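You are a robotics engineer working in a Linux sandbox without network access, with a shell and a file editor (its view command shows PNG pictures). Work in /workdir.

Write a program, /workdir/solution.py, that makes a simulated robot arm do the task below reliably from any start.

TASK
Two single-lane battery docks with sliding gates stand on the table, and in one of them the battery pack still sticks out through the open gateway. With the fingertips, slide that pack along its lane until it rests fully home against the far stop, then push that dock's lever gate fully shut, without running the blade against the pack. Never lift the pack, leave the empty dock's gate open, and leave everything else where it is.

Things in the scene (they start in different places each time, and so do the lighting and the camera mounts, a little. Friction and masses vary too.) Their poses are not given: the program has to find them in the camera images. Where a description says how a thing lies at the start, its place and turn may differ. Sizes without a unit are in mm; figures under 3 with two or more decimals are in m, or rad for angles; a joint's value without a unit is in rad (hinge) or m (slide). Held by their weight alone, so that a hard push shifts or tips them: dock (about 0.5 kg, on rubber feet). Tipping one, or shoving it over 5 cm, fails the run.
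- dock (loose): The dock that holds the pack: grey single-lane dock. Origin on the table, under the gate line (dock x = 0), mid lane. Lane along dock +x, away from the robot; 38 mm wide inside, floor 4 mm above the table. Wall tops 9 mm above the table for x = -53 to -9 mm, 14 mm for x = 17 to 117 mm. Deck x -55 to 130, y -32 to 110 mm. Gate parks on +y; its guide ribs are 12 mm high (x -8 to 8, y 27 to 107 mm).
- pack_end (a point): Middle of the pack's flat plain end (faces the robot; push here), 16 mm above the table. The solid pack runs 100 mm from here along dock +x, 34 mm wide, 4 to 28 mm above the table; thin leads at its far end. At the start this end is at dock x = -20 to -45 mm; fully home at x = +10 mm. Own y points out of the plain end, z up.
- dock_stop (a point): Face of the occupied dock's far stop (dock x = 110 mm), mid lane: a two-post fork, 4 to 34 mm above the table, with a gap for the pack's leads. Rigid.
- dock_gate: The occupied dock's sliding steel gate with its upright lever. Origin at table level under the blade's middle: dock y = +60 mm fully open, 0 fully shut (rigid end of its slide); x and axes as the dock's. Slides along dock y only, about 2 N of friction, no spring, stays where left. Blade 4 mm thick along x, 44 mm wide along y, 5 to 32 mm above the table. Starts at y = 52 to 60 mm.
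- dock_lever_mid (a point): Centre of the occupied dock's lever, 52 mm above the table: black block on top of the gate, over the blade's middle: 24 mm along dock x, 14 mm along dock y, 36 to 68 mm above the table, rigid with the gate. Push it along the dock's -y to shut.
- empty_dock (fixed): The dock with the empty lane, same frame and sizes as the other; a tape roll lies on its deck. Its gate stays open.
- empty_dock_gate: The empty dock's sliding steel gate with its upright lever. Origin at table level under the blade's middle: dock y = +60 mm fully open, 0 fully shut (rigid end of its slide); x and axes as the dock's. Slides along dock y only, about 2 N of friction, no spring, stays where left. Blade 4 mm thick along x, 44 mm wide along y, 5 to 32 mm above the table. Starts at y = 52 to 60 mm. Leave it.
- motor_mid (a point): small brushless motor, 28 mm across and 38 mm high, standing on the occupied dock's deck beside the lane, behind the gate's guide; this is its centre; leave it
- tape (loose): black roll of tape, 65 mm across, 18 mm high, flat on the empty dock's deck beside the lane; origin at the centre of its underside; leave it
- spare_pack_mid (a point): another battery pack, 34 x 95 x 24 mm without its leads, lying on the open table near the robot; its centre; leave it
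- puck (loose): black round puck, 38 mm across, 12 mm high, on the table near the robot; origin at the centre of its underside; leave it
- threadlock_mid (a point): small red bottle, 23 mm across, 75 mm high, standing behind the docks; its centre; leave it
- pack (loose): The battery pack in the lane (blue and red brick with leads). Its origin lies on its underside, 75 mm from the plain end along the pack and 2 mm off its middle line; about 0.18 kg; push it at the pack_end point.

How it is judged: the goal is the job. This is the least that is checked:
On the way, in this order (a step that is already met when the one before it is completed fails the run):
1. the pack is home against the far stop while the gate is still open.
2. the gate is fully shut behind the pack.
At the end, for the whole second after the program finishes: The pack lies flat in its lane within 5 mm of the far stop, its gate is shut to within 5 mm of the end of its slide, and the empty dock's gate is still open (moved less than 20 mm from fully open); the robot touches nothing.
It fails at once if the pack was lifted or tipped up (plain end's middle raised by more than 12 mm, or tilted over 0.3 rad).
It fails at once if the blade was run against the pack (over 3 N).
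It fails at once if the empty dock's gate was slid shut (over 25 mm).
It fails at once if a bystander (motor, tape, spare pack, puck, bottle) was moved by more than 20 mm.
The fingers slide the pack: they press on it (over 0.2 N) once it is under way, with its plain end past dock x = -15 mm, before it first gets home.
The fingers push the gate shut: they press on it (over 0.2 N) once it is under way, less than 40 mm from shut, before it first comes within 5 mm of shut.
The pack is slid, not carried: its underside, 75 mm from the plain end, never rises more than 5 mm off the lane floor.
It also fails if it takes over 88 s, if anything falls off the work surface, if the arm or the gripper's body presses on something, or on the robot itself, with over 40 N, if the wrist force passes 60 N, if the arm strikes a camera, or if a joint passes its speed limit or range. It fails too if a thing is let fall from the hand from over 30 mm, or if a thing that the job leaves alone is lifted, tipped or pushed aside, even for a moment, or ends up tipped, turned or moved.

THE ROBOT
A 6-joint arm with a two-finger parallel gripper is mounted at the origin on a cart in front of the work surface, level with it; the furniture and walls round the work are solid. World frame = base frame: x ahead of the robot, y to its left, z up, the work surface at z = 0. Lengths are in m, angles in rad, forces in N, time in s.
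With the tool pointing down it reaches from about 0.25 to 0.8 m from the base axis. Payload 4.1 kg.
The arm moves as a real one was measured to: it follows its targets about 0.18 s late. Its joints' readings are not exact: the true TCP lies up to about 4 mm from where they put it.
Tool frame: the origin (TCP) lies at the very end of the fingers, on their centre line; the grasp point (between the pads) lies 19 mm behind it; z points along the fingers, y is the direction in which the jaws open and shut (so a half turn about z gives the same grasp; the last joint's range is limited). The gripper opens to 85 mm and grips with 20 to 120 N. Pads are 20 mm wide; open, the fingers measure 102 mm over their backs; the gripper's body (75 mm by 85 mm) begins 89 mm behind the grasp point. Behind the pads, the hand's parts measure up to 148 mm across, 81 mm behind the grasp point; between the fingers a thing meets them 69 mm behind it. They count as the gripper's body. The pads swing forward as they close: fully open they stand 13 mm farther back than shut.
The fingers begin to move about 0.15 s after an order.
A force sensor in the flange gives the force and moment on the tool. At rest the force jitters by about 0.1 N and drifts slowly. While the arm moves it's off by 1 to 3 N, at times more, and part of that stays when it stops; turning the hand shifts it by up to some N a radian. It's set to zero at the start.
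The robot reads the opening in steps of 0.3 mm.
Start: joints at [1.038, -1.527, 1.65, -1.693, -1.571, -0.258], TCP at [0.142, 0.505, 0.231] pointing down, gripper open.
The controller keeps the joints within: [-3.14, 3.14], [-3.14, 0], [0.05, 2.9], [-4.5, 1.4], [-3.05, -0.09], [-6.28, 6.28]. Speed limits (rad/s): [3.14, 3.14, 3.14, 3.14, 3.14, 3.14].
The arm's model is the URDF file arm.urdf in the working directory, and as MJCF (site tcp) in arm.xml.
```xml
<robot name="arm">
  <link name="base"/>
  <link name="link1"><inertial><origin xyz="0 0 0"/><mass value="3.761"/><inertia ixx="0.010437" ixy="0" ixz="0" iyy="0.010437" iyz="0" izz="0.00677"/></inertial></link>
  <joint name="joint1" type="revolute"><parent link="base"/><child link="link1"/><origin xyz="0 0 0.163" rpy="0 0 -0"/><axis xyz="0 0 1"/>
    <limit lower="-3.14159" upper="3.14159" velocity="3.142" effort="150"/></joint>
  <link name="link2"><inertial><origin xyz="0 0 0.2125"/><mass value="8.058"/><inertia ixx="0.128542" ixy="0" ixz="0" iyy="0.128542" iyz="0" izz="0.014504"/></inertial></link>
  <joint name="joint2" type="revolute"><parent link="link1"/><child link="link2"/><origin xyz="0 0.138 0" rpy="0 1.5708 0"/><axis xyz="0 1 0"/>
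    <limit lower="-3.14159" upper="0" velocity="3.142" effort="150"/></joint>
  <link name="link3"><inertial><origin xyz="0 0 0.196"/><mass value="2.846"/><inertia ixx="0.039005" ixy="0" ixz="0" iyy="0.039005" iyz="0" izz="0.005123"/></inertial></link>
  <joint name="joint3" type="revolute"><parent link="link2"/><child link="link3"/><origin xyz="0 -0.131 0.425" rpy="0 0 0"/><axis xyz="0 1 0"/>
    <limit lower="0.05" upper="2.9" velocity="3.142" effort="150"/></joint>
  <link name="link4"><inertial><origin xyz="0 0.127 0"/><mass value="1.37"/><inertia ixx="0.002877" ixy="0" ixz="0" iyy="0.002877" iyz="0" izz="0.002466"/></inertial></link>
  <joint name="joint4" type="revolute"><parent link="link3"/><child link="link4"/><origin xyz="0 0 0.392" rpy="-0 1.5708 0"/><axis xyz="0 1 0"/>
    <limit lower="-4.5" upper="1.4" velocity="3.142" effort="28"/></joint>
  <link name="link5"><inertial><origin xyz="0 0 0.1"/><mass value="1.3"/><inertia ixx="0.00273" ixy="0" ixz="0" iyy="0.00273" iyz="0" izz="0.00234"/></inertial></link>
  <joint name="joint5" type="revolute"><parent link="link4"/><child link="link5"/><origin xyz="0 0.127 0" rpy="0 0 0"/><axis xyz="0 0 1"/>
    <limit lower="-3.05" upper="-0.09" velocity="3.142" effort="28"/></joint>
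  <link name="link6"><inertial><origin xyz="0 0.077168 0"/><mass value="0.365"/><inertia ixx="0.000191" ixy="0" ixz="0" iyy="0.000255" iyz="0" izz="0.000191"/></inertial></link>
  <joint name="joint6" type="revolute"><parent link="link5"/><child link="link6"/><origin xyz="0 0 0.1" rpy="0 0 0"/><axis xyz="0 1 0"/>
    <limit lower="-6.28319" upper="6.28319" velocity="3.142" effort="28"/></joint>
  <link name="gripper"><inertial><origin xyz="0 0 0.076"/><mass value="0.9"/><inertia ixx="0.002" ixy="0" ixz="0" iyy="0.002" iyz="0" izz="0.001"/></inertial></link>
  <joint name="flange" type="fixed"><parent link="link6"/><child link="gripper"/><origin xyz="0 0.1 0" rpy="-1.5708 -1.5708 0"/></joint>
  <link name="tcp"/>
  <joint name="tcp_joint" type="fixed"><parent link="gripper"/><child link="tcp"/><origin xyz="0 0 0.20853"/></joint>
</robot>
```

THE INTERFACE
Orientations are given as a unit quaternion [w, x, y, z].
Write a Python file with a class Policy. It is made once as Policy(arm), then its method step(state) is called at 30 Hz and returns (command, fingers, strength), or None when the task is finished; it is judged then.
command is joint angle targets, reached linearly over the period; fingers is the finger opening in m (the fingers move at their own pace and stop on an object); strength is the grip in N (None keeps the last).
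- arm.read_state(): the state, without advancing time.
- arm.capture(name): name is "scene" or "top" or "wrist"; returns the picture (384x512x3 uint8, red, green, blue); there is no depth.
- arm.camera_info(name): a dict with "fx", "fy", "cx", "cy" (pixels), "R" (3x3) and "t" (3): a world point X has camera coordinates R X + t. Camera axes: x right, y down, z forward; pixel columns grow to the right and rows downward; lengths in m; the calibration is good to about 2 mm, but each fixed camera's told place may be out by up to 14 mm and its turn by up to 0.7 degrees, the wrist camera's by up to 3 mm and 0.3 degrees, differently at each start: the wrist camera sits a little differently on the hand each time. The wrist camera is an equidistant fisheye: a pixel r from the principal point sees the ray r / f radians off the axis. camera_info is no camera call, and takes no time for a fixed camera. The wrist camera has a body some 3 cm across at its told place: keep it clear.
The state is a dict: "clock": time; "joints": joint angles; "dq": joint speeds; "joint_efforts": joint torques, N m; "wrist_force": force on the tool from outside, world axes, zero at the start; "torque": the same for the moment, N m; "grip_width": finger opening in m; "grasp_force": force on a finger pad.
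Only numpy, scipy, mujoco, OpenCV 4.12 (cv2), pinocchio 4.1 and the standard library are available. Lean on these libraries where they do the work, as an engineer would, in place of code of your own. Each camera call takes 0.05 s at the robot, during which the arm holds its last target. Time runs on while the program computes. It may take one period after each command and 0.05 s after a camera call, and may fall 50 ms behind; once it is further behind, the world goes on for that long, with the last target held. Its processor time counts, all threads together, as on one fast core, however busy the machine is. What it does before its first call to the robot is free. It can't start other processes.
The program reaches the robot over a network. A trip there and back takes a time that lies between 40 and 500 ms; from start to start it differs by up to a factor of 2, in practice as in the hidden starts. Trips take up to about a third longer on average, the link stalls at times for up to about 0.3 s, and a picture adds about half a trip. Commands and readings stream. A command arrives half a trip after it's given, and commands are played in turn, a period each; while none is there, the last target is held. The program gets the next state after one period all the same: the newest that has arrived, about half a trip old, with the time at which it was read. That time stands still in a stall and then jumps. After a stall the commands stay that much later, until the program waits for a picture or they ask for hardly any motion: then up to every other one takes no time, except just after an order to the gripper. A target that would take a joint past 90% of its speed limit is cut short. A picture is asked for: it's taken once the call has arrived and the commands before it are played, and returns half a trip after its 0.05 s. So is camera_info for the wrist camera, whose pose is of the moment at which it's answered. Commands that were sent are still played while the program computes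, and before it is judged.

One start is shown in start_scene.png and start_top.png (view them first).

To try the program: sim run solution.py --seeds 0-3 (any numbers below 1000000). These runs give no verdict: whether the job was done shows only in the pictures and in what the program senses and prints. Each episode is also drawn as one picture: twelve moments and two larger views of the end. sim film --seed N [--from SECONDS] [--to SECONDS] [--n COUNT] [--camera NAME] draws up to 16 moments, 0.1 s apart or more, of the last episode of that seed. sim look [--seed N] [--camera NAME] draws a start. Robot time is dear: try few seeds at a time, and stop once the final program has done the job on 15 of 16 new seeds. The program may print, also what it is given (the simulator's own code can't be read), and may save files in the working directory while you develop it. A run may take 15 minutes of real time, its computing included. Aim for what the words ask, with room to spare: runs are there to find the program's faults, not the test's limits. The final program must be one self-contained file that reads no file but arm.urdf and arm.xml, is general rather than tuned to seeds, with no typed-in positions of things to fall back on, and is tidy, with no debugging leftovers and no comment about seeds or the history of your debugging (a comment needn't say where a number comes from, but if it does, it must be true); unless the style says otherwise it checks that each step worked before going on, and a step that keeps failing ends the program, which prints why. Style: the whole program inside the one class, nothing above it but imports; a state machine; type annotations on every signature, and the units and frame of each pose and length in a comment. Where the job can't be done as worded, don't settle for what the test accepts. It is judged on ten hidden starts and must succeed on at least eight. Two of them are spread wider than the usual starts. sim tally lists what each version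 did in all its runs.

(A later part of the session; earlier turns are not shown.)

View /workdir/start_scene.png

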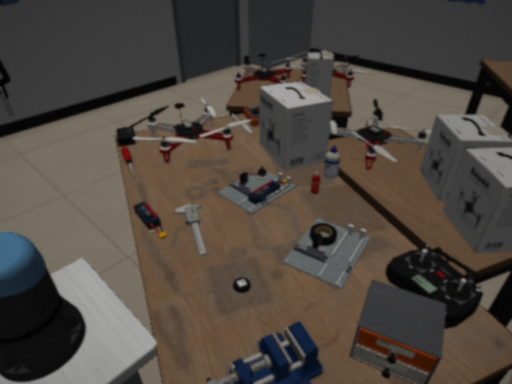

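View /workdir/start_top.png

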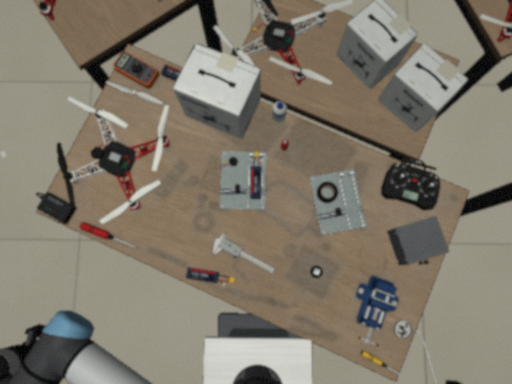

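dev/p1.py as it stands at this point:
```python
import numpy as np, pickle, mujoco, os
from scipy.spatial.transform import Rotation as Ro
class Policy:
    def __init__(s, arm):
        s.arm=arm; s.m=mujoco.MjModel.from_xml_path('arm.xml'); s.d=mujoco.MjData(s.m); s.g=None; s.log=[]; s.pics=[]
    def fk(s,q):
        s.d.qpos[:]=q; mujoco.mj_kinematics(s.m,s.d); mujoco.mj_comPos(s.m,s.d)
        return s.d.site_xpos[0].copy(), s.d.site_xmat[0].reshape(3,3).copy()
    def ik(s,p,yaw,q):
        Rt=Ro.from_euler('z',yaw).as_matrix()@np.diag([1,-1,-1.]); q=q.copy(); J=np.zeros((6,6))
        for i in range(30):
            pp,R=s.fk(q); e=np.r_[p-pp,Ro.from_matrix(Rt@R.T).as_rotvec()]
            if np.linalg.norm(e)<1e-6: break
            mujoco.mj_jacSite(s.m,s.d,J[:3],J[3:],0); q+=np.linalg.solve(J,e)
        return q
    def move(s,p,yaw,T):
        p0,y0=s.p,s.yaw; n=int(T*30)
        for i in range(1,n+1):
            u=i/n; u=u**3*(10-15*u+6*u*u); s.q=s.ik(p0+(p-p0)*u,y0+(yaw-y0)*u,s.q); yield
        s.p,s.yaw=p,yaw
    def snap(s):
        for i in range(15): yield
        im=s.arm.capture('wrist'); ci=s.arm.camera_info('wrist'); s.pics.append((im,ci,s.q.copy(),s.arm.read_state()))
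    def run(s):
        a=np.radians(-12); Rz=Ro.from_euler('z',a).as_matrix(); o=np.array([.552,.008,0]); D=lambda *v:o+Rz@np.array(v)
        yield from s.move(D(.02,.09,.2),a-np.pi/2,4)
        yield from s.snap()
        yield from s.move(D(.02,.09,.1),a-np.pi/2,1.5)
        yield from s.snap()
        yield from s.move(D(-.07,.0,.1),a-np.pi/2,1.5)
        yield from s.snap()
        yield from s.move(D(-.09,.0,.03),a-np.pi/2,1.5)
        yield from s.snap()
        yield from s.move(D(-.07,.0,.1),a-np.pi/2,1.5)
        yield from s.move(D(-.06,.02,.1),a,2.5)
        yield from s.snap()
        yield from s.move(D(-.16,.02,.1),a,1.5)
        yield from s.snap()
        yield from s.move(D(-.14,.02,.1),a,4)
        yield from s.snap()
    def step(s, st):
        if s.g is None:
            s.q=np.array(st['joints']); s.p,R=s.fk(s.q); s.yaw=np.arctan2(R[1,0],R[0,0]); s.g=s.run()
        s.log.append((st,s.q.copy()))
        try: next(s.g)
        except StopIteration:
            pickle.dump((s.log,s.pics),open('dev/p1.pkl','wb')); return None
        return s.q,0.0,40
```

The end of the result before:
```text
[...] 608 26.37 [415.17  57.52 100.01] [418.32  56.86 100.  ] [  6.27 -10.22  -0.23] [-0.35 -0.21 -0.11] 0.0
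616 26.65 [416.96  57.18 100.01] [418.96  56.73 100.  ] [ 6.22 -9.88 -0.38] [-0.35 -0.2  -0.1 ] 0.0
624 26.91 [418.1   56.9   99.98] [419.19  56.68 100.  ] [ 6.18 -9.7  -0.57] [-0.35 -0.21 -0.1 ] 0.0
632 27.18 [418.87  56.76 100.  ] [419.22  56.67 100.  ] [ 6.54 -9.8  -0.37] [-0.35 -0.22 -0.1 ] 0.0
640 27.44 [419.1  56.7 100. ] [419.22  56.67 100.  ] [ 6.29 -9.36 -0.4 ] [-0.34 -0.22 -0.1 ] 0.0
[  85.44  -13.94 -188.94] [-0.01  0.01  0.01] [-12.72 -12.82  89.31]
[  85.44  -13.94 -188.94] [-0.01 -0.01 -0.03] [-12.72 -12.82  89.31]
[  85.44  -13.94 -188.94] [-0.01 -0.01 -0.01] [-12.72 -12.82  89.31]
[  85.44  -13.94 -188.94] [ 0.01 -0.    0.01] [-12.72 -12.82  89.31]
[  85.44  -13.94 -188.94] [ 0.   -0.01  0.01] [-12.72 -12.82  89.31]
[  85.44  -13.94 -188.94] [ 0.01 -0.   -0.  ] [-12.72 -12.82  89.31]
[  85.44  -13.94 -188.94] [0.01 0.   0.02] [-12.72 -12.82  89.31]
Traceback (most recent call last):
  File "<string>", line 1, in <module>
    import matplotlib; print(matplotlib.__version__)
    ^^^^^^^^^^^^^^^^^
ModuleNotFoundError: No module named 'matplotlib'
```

```bash
cd /workdir; cat > dev/a2.py <<'E'
import numpy as np,cv2,pickle
from scipy.optimize import least_squares
from scipy.spatial.transform import Rotation as Ro
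from scipy.ndimage import map_coordinates,gaussian_filter1d
np.set_printoptions(precision=2,suppress=True,linewidth=160)
l,pics=pickle.load(open('dev/p1.pkl','rb'))
def proj(P,ci):
    C=P@ci['R'].T+ci['t']; r=np.hypot(C[...,0],C[...,1])+1e-12; k=np.arctan2(r,C[...,2])/r
    return np.stack([ci['fx']*C[...,0]*k+ci['cx'],ci['fy']*C[...,1]*k+ci['cy']],-1)
def W(pose,P): return P@Ro.from_euler('z',pose[3]).as_matrix().T+pose[:3]
def samp(im,uv): return cv2.remap(im,uv[...,0].astype('f4'),uv[...,1].astype('f4'),cv2.INTER_LINEAR)
def fit(im,ci,pose):
    f=im.astype('f4'); w=(f[...,0]-f[...,2])/(f.sum(-1)/3+10)
    P=[];N=[]
    for x in np.linspace(-.04,.115,30): P+=[(x,-.032,.004),(x,.11,.004)]; N+=[(0,-1,0),(0,1,0)]
    for y in np.linspace(-.02,.095,30): P+=[(-.055,y,.004),(.13,y,.004)]; N+=[(-1,0,0),(1,0,0)]
    P=np.array(P);N=np.array(N,float)
    for rng in [.015,.005,.003]:
        s=np.arange(-rng,rng,.00025)
        pr=samp(w,proj(W(pose,P[:,None]+N[:,None]*s[:,None]),ci))
        g=gaussian_filter1d(pr,3,axis=1,order=1); k=g.argmax(1); off=s[k]
        Q=P+N*off[:,None]; uv=proj(W(pose,Q),ci); n=proj(W(pose,Q+N*.001),ci)-uv; n/=np.linalg.norm(n,axis=1)[:,None]
        T=np.cross(N,[0,0,1]); t=proj(W(pose,Q+T*.001),ci)-uv; t/=np.linalg.norm(t,axis=1)[:,None]; n=t[:,::-1]*[1,-1]
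        r=least_squares(lambda p:((proj(W(p,P),ci)-uv)*n).sum(1),pose,loss='cauchy',f_scale=.5,x_scale=[.001]*3+[.01]); pose=r.x
    print(pose[:3]*1e3,np.degrees(pose[3]),np.median(abs(r.fun)),(abs(r.fun)<.7).mean())
    return pose
if __name__=='__main__':
  for i in [0,1,2,3,4]:
    im,ci=pics[i][:2]; pose=fit(im,ci,np.array([.552,.008,0,np.radians(-12)]))
    if i==1:
        out=[]
        for z in [.004,.028,.014,.068]:
            xs=np.arange(.14,-.065,-.00025); ys=np.arange(.12,-.04,-.00025); X,Y=np.meshgrid(xs,ys,indexing='ij')
            a=samp(im,proj(W(pose,np.stack([X,Y,0*X+z],-1)),ci))[...,::-1].copy()
            for x in range(-60,141,10): cv2.line(a,(0,(140-x)*4),(640,(140-x)*4),(0,255,0) if x else (0,0,255),1) if x in(0,110) else cv2.line(a,(0,(140-x)*4),(15,(140-x)*4),(0,255,0))
            for y in [0,60]: cv2.line(a,((120-y)*4,0),((120-y)*4,820),(0,255,0),1)
            out.append(a)
        cv2.imwrite('m.png',np.hstack(out[:2]));cv2.imwrite('m2.png',np.hstack(out[2:]))
E
python dev/a2.py
```

View /workdir/m.png

View /workdir/m2.png

```text
[543.94  12.12   1.29] -13.064532449557358 0.17085634704330438 0.9666666666666667
[543.02  12.49   1.35] -13.008803119377735 0.054030491539720456 0.9666666666666667
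[541.84  12.79   3.06] -12.941215039964934 0.14766446518709475 0.8833333333333333
[540.81  13.01   3.82] -12.903918477648775 0.15167149102748234 0.7916666666666666
[538.53  21.63  -9.82] -15.899399533928728 1.3629764158862745 0.35
```

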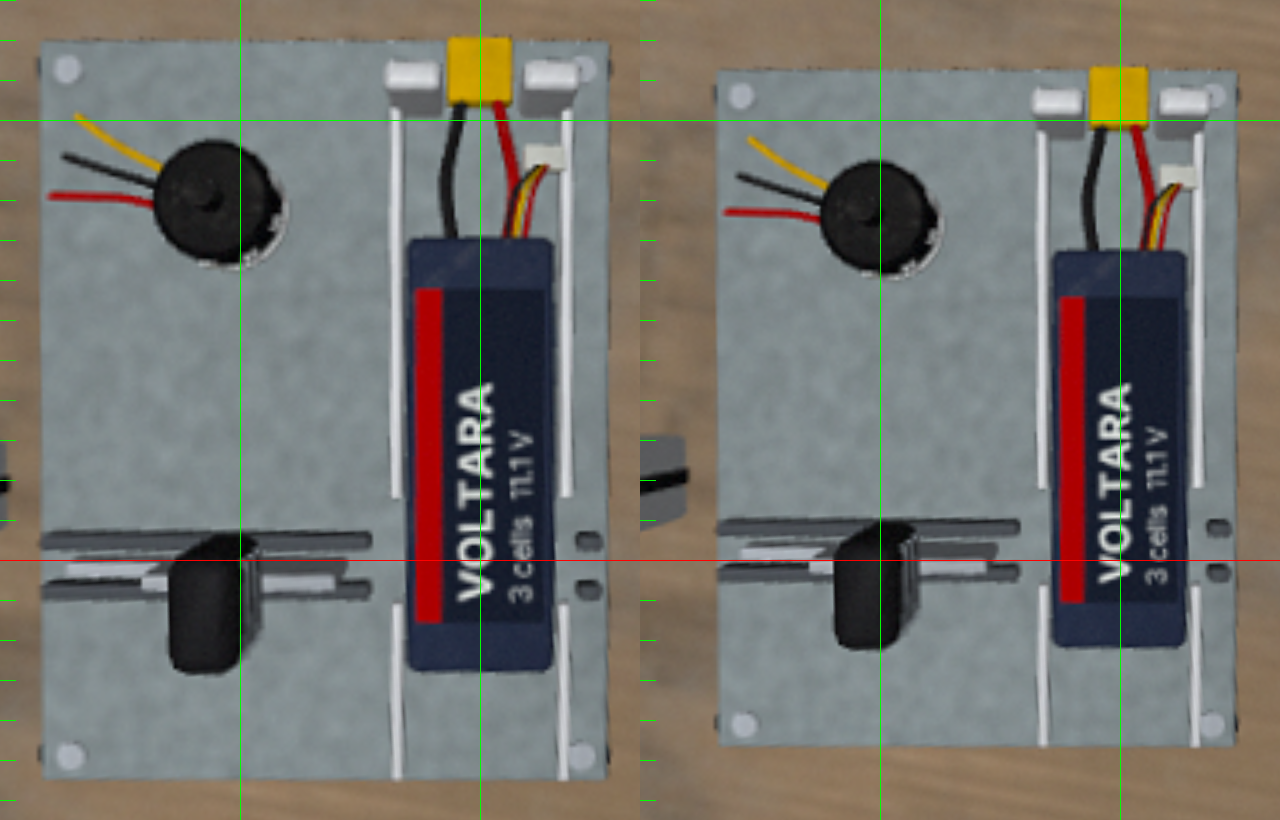

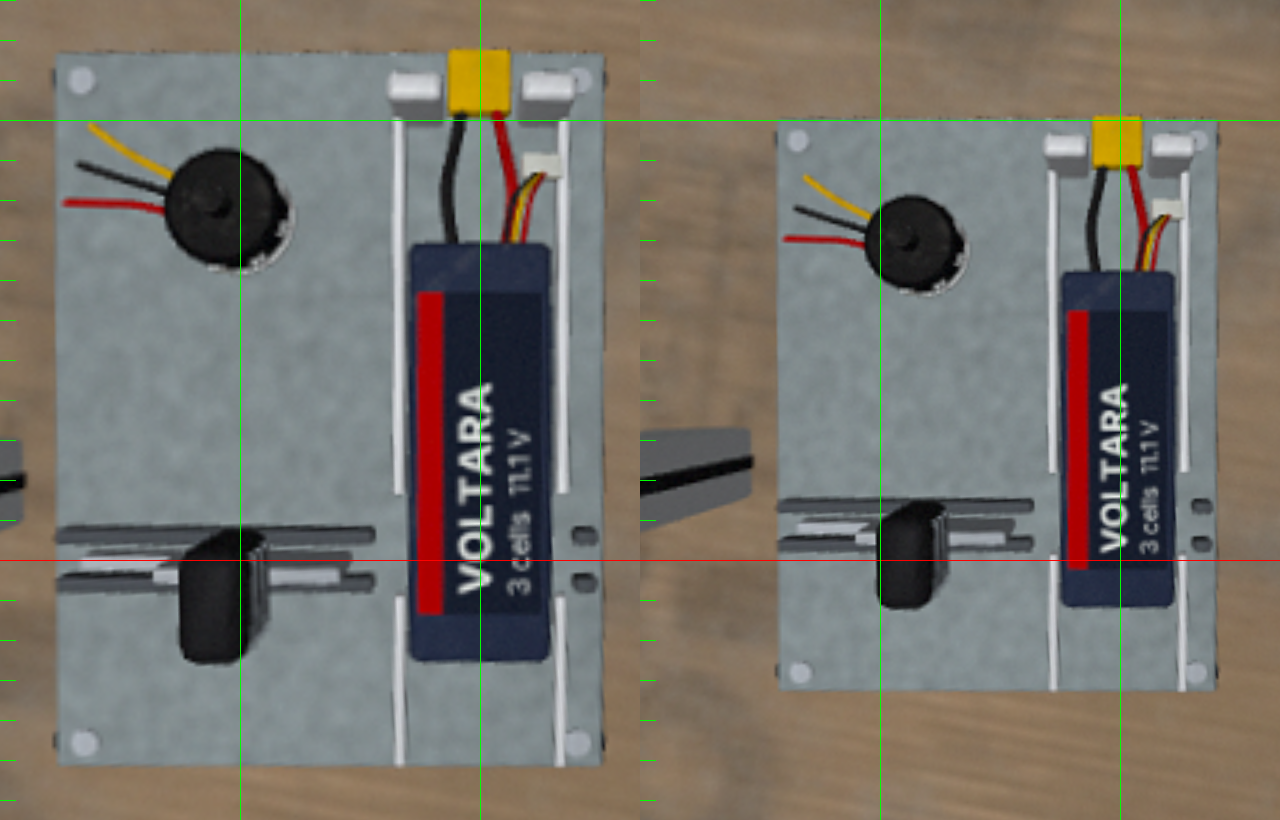

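```bash
cd /workdir; python - <<'E'
s=open('dev/p1.py').read()
a=s.index("    def run(s):"); b=s.index("    def step(")
s=s[:a]+'''    def lin(s,p,v):
        p0=s.p; n=int(np.linalg.norm(p-p0)/v*30)
        for i in range(1,n+1):
            s.q=s.ik(p0+(p-p0)*i/n,s.yaw,s.q); yield
        s.p=p
    def run(s):
        a=np.radians(-13); Rz=Ro.from_euler('z',a).as_matrix(); o=np.array([.543,.0125,0.001]); D=lambda *v:o+Rz@np.array(v); y=a-np.pi/2
        yield from s.move(D(.02,.09,.2),y,3)
        yield from s.move(D(-.042,.0,.1),y,1.5)
        yield from s.move(D(-.042,.0,.015),y,1.5)
        yield from s.snap()
        yield from s.lin(D(-.004,.0,.015),.012)
        yield from s.snap()
        yield from s.lin(D(.005,.0,.015),.002)
        yield from s.snap()
        yield from s.move(D(-.01,.0,.015),y,.7)
        yield from s.move(D(-.01,.0,.1),y,1.2)
        yield from s.move(D(.02,.09,.1),y,1.2)
        yield from s.snap()
        yield from s.move(D(.0,.083,.1),y,.7)
        yield from s.move(D(.0,.083,.043),y,1.2)
        yield from s.snap()
        yield from s.lin(D(.0,.023,.043),.015)
        yield from s.snap()
        yield from s.lin(D(.0,.0145,.043),.002)
        yield from s.snap()
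        yield from s.move(D(.0,.03,.043),y,.7)
        yield from s.move(D(.0,.03,.1),y,1.2)
        yield from s.move(D(.02,.09,.1),y,1.2)
        yield from s.snap()
'''+s[b:].replace('p1.pkl','p2.pkl')
open('dev/p2.py','w').write(s)
E
sim run dev/p2.py --seeds 0; cat > dev/a3.py <<'E'
import numpy as np,cv2,pickle,mujoco
from scipy.spatial.transform import Rotation as Ro
l,p=pickle.load(open('dev/p2.pkl','rb'))
im=[x[0][...,::-1] for x in p]
cv2.imwrite('m.png',np.vstack([np.hstack(im[:3]),np.hstack(im[3:6]),np.hstack(im[6:8]+[0*im[0]])]))
m=mujoco.MjModel.from_xml_path('arm.xml'); d=mujoco.MjData(m)
Rz=Ro.from_euler('z',np.radians(-13)).as_matrix(); o=np.array([.543,.0125,0.001])
def fk(q):
    d.qpos[:]=q; mujoco.mj_kinematics(m,d); return (d.site_xpos[0]-o)@Rz*1e3
P=np.array([fk(s['joints']) for s,q in l]);F=np.array([s['wrist_force']@Rz for s,q in l]);T=np.array([s['torque']@Rz for s,q in l])
def plot(rows,fn):
    H=200; out=[]
    for name,y in rows:
        a=np.full((H,1500,3),255,'u1'); lo,hi=y.min(),y.max()
        pts=np.c_[np.linspace(0,1499,len(y)),(hi-y)/(hi-lo)*(H-10)+5].astype('i4'); cv2.polylines(a,[pts],False,(200,0,0),1)
        cv2.putText(a,f'{name} {lo:.2f}..{hi:.2f}',(5,15),0,.5,(0,0,255)); a[-1]=0; out.append(a)
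    cv2.imwrite(fn,np.vstack(out))
k=slice(170,None)
plot([('x',P[k,0]),('Fx',F[k,0]),('Ty',T[k,1]),('y',P[k,1]),('Fy',F[k,1]),('Tx',T[k,0]),('Fz',F[k,2])],'m2.png')
E
python dev/a3.py
```

View /workdir/m.png

View /workdir/m2.png

```text
seed 0: ran (43.69 s)
  peaks (forces smoothed over 0.04 s; joint_speed as a share of its limit): {'wrist_N': 5.8, 'joint_speed': 0.38}
seed 0 drawn, picture: /workdir/pics/film_3_0.png
1 run
```

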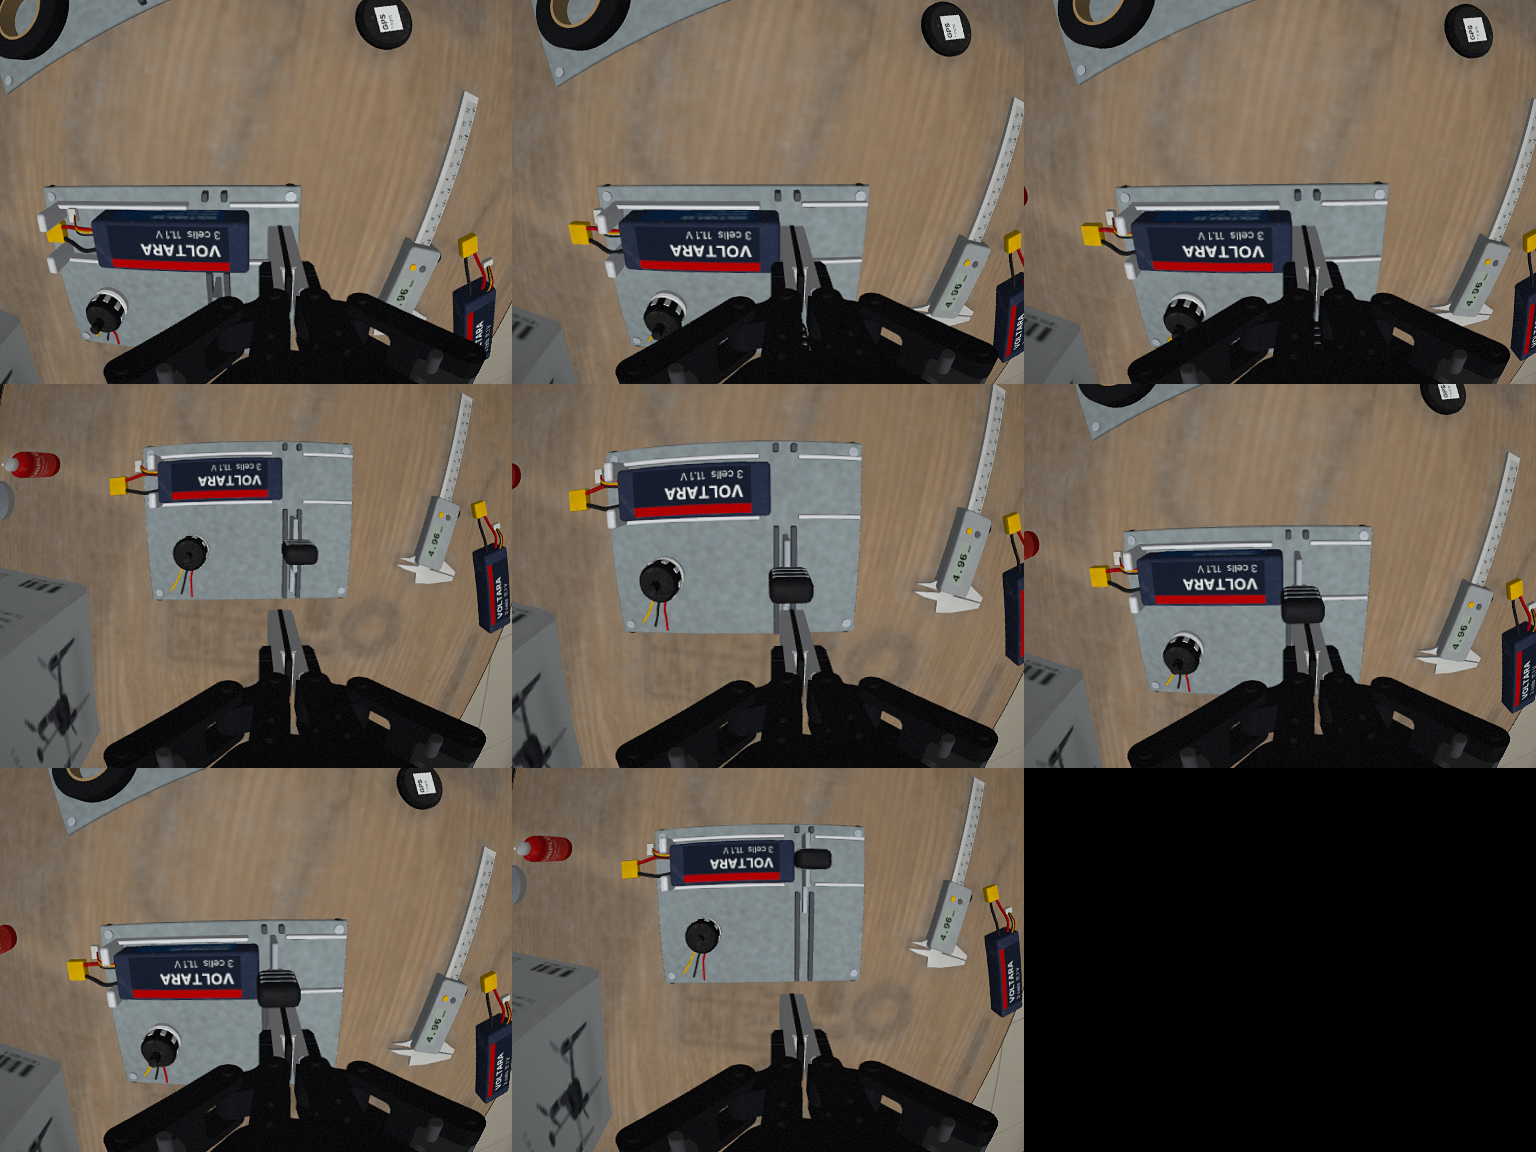

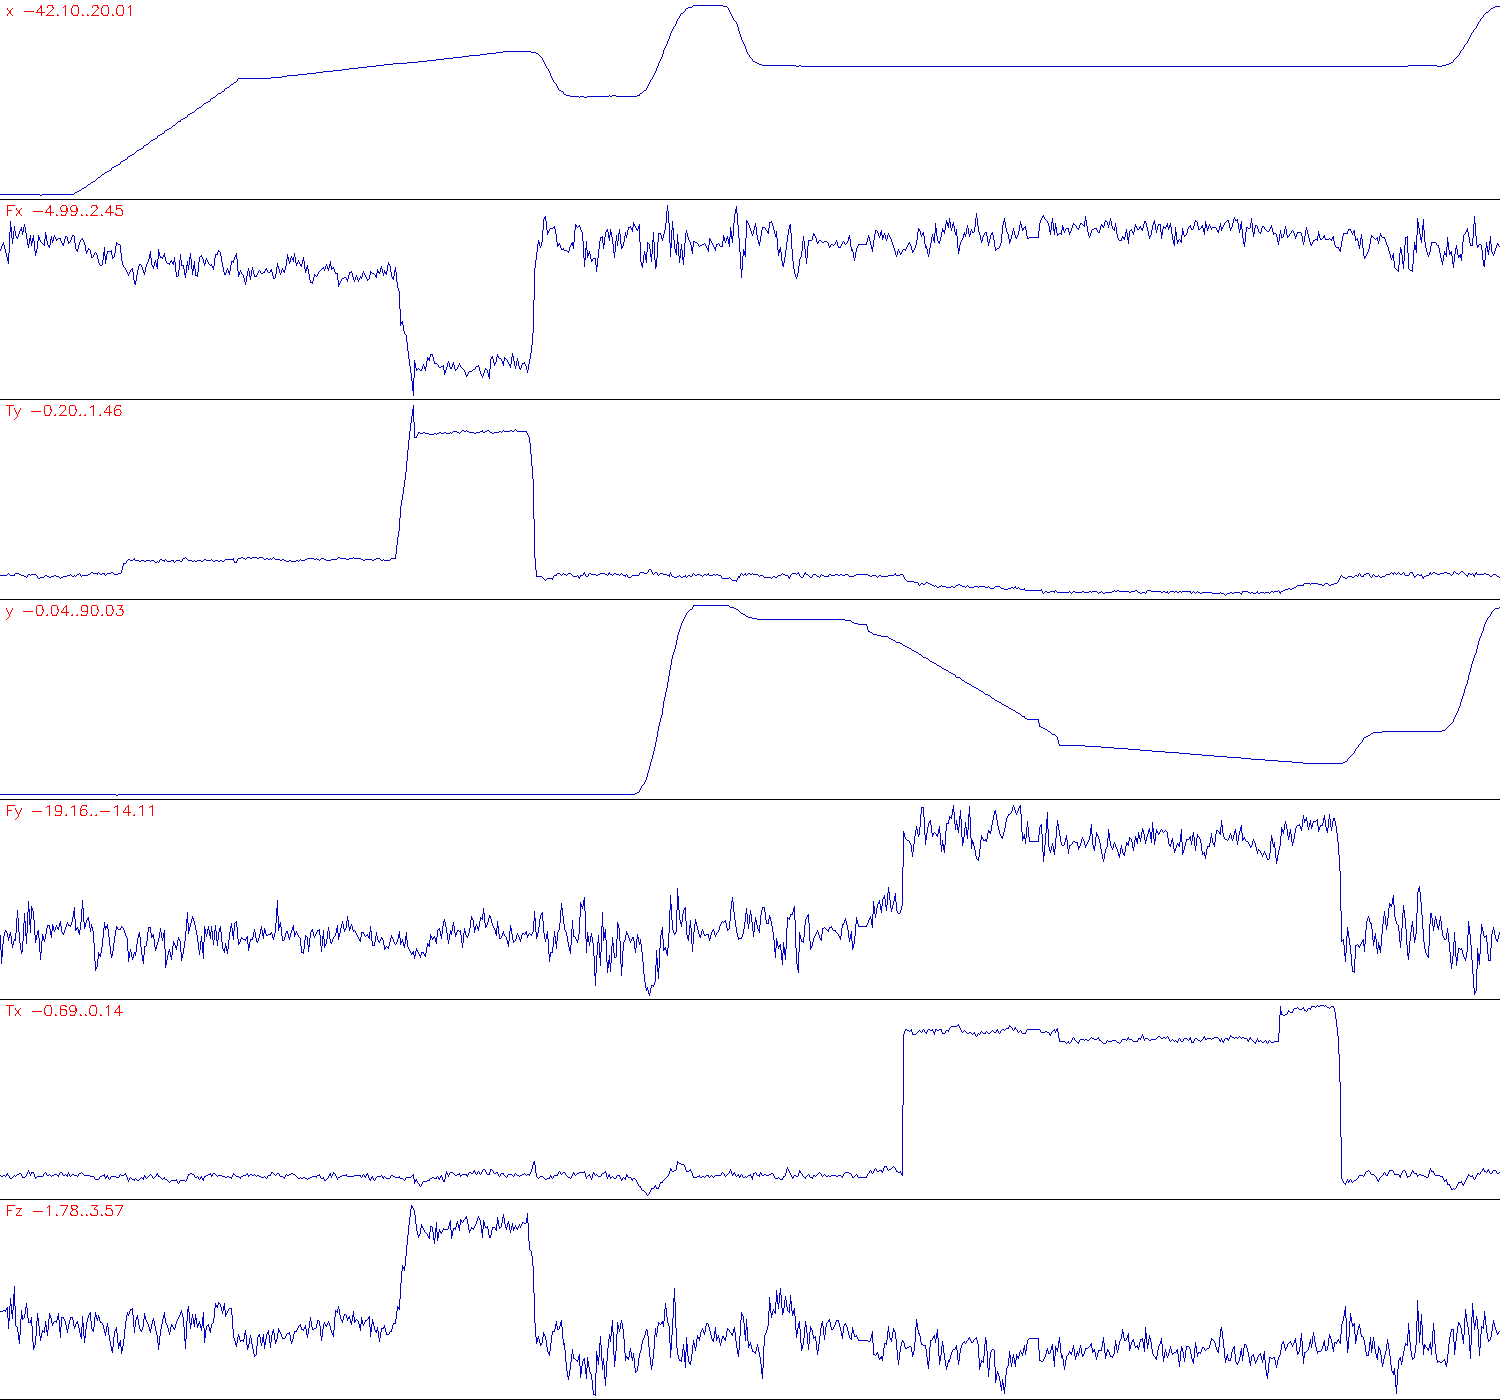

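```bash
cd /workdir; cat > dev/a4.py <<'E'
import sys; sys.path.insert(0,'dev')
from a2 import *
exec(open('dev/a3.py').read().split('def plot')[0])
for i in range(8):
    fit(p[i][0],p[i][1],np.array([.543,.0125,0.001,np.radians(-13)]))
for i in range(170,len(l)):
    if i%10==0 and (240<i<720): print(i,P[i],F[i],T[i])
print()
for i in range(170,len(l)):
    if (abs(T[i]-T[i-1]).max()>0.04): print(i,P[i-1],T[i-1],'->',P[i],T[i])
print()
for i in range(780,1130,8): print(i,P[i],F[i],T[i])
E
python dev/a4.py
```

View /workdir/pics/film_3_0.png

```text
[541.2   12.8    3.02] -12.884123333690262 0.2435192565210326 0.725
[541.43  12.54   2.37] -12.84580805225557 0.21988549360066365 0.7083333333333334
[544.76  11.36   2.04] -12.197804150407975 0.12781766944036832 0.675
[546.43  11.47   1.6 ] -12.348450360177365 0.013131242153379543 0.9916666666666667
[545.91  11.75   2.13] -12.355024614766789 0.015043547181546366 0.9083333333333333
[545.21  11.38   2.27] -12.265868764052254 0.049517302583852646 0.825
[544.86  10.27   2.2 ] -12.056005887661392 0.19952889276935348 0.8166666666666667
[546.16  10.31   1.58] -12.185016406707222 0.019402733574437614 0.9916666666666667
250 [-26.77  -0.02  14.98] [  0.1  -18.01   0.02] [-0.62  0.1  -0.16]
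260 [-22.72   0.    14.99] [  0.72 -17.74  -0.5 ] [-0.61  0.08 -0.16]
270 [-18.8    0.01  14.98] [ -0.34 -17.96   0.27] [-0.62  0.1  -0.16]
280 [-14.81   0.02  14.99] [  0.25 -17.24   0.14] [-0.61  0.09 -0.15]
290 [-10.57   0.02  15.02] [  0.13 -17.34   0.21] [-0.61  0.11 -0.16]
300 [-6.48 -0.02 15.04] [ -0.25 -17.58   0.67] [-0.62  0.11 -0.15]
310 [-4.07  0.01 14.96] [ -0.22 -17.6   -0.49] [-0.6   0.13 -0.15]
320 [-4.   -0.01 15.01] [ -0.21 -17.38  -0.48] [-0.61  0.11 -0.16]
330 [-3.43 -0.01 14.99] [ -0.03 -17.7   -0.19] [-0.61  0.1  -0.15]
340 [-2.79  0.   14.99] [  0.09 -17.65   0.21] [-0.61  0.11 -0.15]
350 [-2.12  0.   15.  ] [ -0.29 -17.45   0.31] [-0.61  0.1  -0.18]
360 [-1.42 -0.01 15.03] [ -0.21 -17.58   0.6 ] [-0.6   0.11 -0.17]
370 [-0.78  0.01 15.  ] [ -0.43 -17.46   0.57] [-0.61  0.13 -0.16]
380 [-0.1   0.03 15.02] [ -0.14 -17.34  -0.14] [-0.63  0.11 -0.16]
390 [ 0.62 -0.01 15.04] [  0.21 -17.92  -0.07] [-0.62  0.09 -0.16]
400 [ 1.03  0.03 14.95] [ -2.64 -17.5    2.27] [-0.62  0.9  -0.16]
410 [ 1.58  0.06 14.91] [ -3.78 -18.02   2.88] [-0.63  1.21 -0.16]
420 [ 2.27  0.07 14.94] [ -3.89 -17.66   2.78] [-0.61  1.21 -0.15]
430 [ 2.95  0.04 14.96] [ -3.73 -17.48   2.86] [-0.6   1.21 -0.14]
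440 [ 3.64  0.03 14.94] [ -3.87 -17.3    3.08] [-0.6   1.22 -0.15]
450 [ 4.28  0.04 14.95] [ -3.83 -17.38   2.93] [-0.6   1.22 -0.13]
460 [ 4.73  0.04 15.  ] [ -3.36 -17.61   3.06] [-0.61  1.23 -0.15]
470 [ 4.67  0.05 14.97] [ -3.69 -17.53   2.32] [-0.61  1.17 -0.14]
480 [-0.79  0.01 14.99] [  1.29 -17.46  -0.51] [-0.62 -0.06 -0.15]
490 [-9.2   0.02 15.02] [  0.68 -17.39  -0.33] [-0.6  -0.02 -0.15]
500 [-10.06   0.    21.56] [  1.37 -16.85  -0.87] [-0.6  -0.03 -0.17]
510 [-9.83 -0.03 56.94] [  1.18 -18.38  -0.14] [-0.61 -0.02 -0.16]
520 [-9.75  0.02 91.65] [  0.86 -17.22   0.27] [-0.61 -0.03 -0.16]
530 [-9.76  0.65 99.72] [  1.56 -18.03  -1.14] [-0.62 -0.03 -0.16]
540 [ -3.34  19.63 100.02] [  1.39 -18.93  -0.66] [-0.67 -0.02 -0.17]
550 [ 10.42  60.53 100.09] [  0.42 -16.5   -0.73] [-0.58 -0.01 -0.16]
560 [19.11 87.18 99.99] [  1.1  -17.71  -0.83] [-0.59 -0.04 -0.16]
570 [19.99 89.98 99.98] [  0.84 -17.56   0.24] [-0.61 -0.04 -0.15]
580 [19.66 89.82 99.97] [  1.25 -17.23  -0.14] [-0.6  -0.06 -0.15]
590 [  9.2   86.2  100.02] [ -0.4  -17.67   0.55] [-0.6  -0.02 -0.15]
600 [  0.64  83.24 100.01] [  0.85 -17.51  -0.63] [-0.61 -0.04 -0.15]
610 [ 0.09 83.02 91.66] [  1.41 -17.66   1.16] [-0.62 -0.05 -0.17]
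620 [ 0.09 83.04 66.19] [ -0.19 -16.82   0.65] [-0.61 -0.02 -0.16]
630 [-0.02 82.99 46.24] [  1.11 -17.82   0.04] [-0.62 -0.04 -0.16]
640 [-0.01 82.98 42.98] [  0.79 -17.37   0.34] [-0.61 -0.03 -0.16]
650 [ 0.   82.83 42.98] [  0.99 -17.35   0.08] [-0.6  -0.03 -0.15]
660 [-0.02 80.71 42.96] [  0.89 -17.34  -0.24] [-0.62 -0.02 -0.16]
670 [ 0.01 75.2  42.98] [  1.1  -16.64  -0.82] [-0.6  -0.04 -0.15]
680 [-0.01 71.65 43.  ] [  0.53 -16.96  -0.47] [-0.59 -0.03 -0.15]
690 [ 0.02 66.96 43.03] [  1.53 -14.94  -0.05] [ 0.02 -0.11 -0.14]
700 [ 0.01 62.09 43.01] [  1.71 -14.86  -0.31] [ 0.03 -0.12 -0.14]
710 [ 0.01 57.12 43.02] [  1.79 -14.11  -0.5 ] [ 0.04 -0.14 -0.14]

240 [-31.25   0.02  15.01] [-0.61 -0.01 -0.15] -> [-30.76   0.05  15.03] [-0.61  0.07 -0.16]
395 [ 0.78 -0.   14.98] [-0.61  0.12 -0.16] -> [ 0.89  0.01 15.05] [-0.62  0.27 -0.17]
396 [ 0.89  0.01 15.05] [-0.62  0.27 -0.17] -> [ 0.88 -0.   14.97] [-0.61  0.39 -0.15]
397 [ 0.88 -0.   14.97] [-0.61  0.39 -0.15] -> [ 0.98 -0.02 15.  ] [-0.62  0.54 -0.17]
398 [ 0.98 -0.02 15.  ] [-0.62  0.54 -0.17] -> [ 0.96 -0.01 14.95] [-0.62  0.65 -0.16]
399 [ 0.96 -0.01 14.95] [-0.62  0.65 -0.16] -> [ 1.    0.02 14.98] [-0.63  0.77 -0.16]
400 [ 1.    0.02 14.98] [-0.63  0.77 -0.16] -> [ 1.03  0.03 14.95] [-0.62  0.9  -0.16]
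401 [ 1.03  0.03 14.95] [-0.62  0.9  -0.16] -> [ 1.11  0.03 15.01] [-0.62  1.02 -0.16]
402 [ 1.11  0.03 15.01] [-0.62  1.02 -0.16] -> [ 1.17  0.01 14.99] [-0.62  1.18 -0.15]
403 [ 1.17  0.01 14.99] [-0.62  1.18 -0.15] -> [ 1.14  0.04 14.95] [-0.61  1.33 -0.16]
404 [ 1.14  0.04 14.95] [-0.61  1.33 -0.16] -> [ 1.17  0.04 14.95] [-0.6   1.46 -0.16]
405 [ 1.17  0.04 14.95] [-0.6   1.46 -0.16] -> [ 1.24  0.04 14.96] [-0.64  1.17 -0.16]
423 [ 2.4   0.05 14.96] [-0.64  1.21 -0.15] -> [ 2.46  0.07 14.95] [-0.59  1.21 -0.15]
471 [ 4.67  0.05 14.97] [-0.61  1.17 -0.14] -> [ 4.64  0.04 14.96] [-0.59  0.98 -0.14]
472 [ 4.64  0.04 14.96] [-0.59  0.98 -0.14] -> [ 4.59  0.09 15.01] [-0.55  0.75 -0.14]
473 [ 4.59  0.09 15.01] [-0.55  0.75 -0.14] -> [ 4.46  0.06 15.05] [-0.55  0.18 -0.16]
474 [ 4.46  0.06 15.05] [-0.55  0.18 -0.16] -> [ 4.12 -0.02 14.99] [-0.61 -0.04 -0.15]
588 [14.4  88.02 99.97] [-0.61 -0.09 -0.15] -> [12.26 87.29 99.96] [-0.6  -0.04 -0.16]
682 [ 0.01 71.19 43.03] [-0.61 -0.02 -0.16] -> [-0.03 70.77 42.99] [ 0.   -0.03 -0.16]
770 [ 0.02 27.36 42.99] [ 0.04 -0.19 -0.15] -> [-0.01 23.23 42.99] [-0.02 -0.18 -0.14]
895 [-0.   16.04 43.02] [-0.02 -0.17 -0.16] -> [-0.04 16.   42.97] [ 0.13 -0.19 -0.14]
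927 [-0.04 14.83 42.98] [ 0.12 -0.1  -0.15] -> [-0.08 14.82 42.94] [ 0.06 -0.1  -0.14]
928 [-0.08 14.82 42.94] [ 0.06 -0.1  -0.14] -> [-0.09 14.9  42.94] [-0.02 -0.08 -0.13]
929 [-0.09 14.9  42.94] [-0.02 -0.08 -0.13] -> [-0.04 14.95 42.96] [-0.26 -0.06 -0.15]
930 [-0.04 14.95 42.96] [-0.26 -0.06 -0.15] -> [-0.05 15.04 42.96] [-0.62 -0.03 -0.16]
971 [ 0.13 29.97 79.47] [-0.59 -0.01 -0.16] -> [ 0.08 30.03 81.4 ] [-0.6  -0.05 -0.15]

780 [-0.01 23.28 43.02] [  1.52 -15.12  -0.57] [-0.02 -0.19 -0.14]
788 [-0.03 23.09 43.  ] [  1.41 -14.62  -0.34] [-0.01 -0.18 -0.13]
796 [-0.   22.58 42.97] [  1.85 -15.33  -0.76] [-0.03 -0.18 -0.14]
804 [ 0.02 22.06 43.  ] [  1.06 -15.5   -0.31] [-0.03 -0.18 -0.15]
812 [-0.02 21.52 42.99] [  1.31 -15.33  -0.2 ] [-0.02 -0.18 -0.14]
820 [ 0.03 20.96 43.02] [  1.54 -14.92  -0.46] [-0.01 -0.17 -0.15]
828 [-0.01 20.49 42.99] [  1.14 -14.75  -0.2 ] [-0.01 -0.18 -0.15]
836 [-0.03 19.92 42.98] [  1.59 -15.3   -0.57] [-0.02 -0.17 -0.15]
844 [-0.02 19.37 42.97] [  1.66 -14.94  -0.5 ] [-0.01 -0.18 -0.14]
852 [-0.02 18.84 42.98] [  1.3  -15.37  -0.47] [-0.   -0.19 -0.14]
860 [ 0.01 18.31 42.99] [  1.36 -14.81  -0.57] [-0.01 -0.2  -0.14]
868 [-0.02 17.78 42.98] [  1.65 -15.05  -0.51] [-0.01 -0.19 -0.13]
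876 [ 0.   17.23 42.98] [  1.57 -15.09  -0.4 ] [-0.01 -0.18 -0.14]
884 [ 0.01 16.71 43.  ] [  1.35 -15.34  -0.61] [-0.02 -0.18 -0.14]
892 [-0.05 16.17 42.95] [  1.34 -15.1   -0.73] [-0.02 -0.18 -0.15]
900 [-0.02 15.73 42.98] [  1.2  -15.03  -0.33] [ 0.11 -0.14 -0.14]
908 [-0.   15.13 43.  ] [  0.92 -14.37  -0.91] [ 0.13 -0.12 -0.14]
916 [ 0.   14.8  42.98] [  1.06 -14.48  -0.6 ] [ 0.13 -0.1  -0.13]
924 [-0.04 14.81 42.98] [  1.06 -14.79  -0.24] [ 0.13 -0.12 -0.15]
932 [-0.03 15.72 42.99] [  1.32 -18.28   0.73] [-0.65 -0.06 -0.15]
940 [ 0.04 24.05 43.05] [  0.74 -17.9    0.21] [-0.61 -0.02 -0.15]
948 [-0.01 29.39 43.03] [  1.19 -17.84  -0.15] [-0.61 -0.03 -0.17]
956 [-0.03 29.93 46.8 ] [  0.86 -17.25  -0.22] [-0.61 -0.03 -0.16]
964 [-0.02 30.01 62.82] [  0.69 -17.57  -0.93] [-0.6  -0.02 -0.15]
972 [ 0.13 30.   84.56] [  0.59 -17.46  -0.27] [-0.6  -0.03 -0.16]
980 [ 0.14 30.   97.46] [  0.68 -16.99  -0.31] [-0.58 -0.01 -0.14]
988 [ 0.26 30.66 99.86] [  0.62 -17.67  -0.77] [-0.63 -0.01 -0.16]
996 [  3.51  40.34 100.05] [  0.38 -17.93   0.26] [-0.64 -0.03 -0.15]
1004 [ 10.95  62.56 100.05] [  0.88 -18.43   0.81] [-0.61 -0.01 -0.17]
1012 [ 17.53  82.4  100.06] [  0.99 -17.59   0.05] [-0.59 -0.02 -0.17]
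Traceback (most recent call last):
  File "/workdir/dev/a4.py", line 12, in <module>
    for i in range(780,1130,8): print(i,P[i],F[i],T[i])
                                        ~^^^
IndexError: index 1020 is out of bounds for axis 0 with size 1020
```

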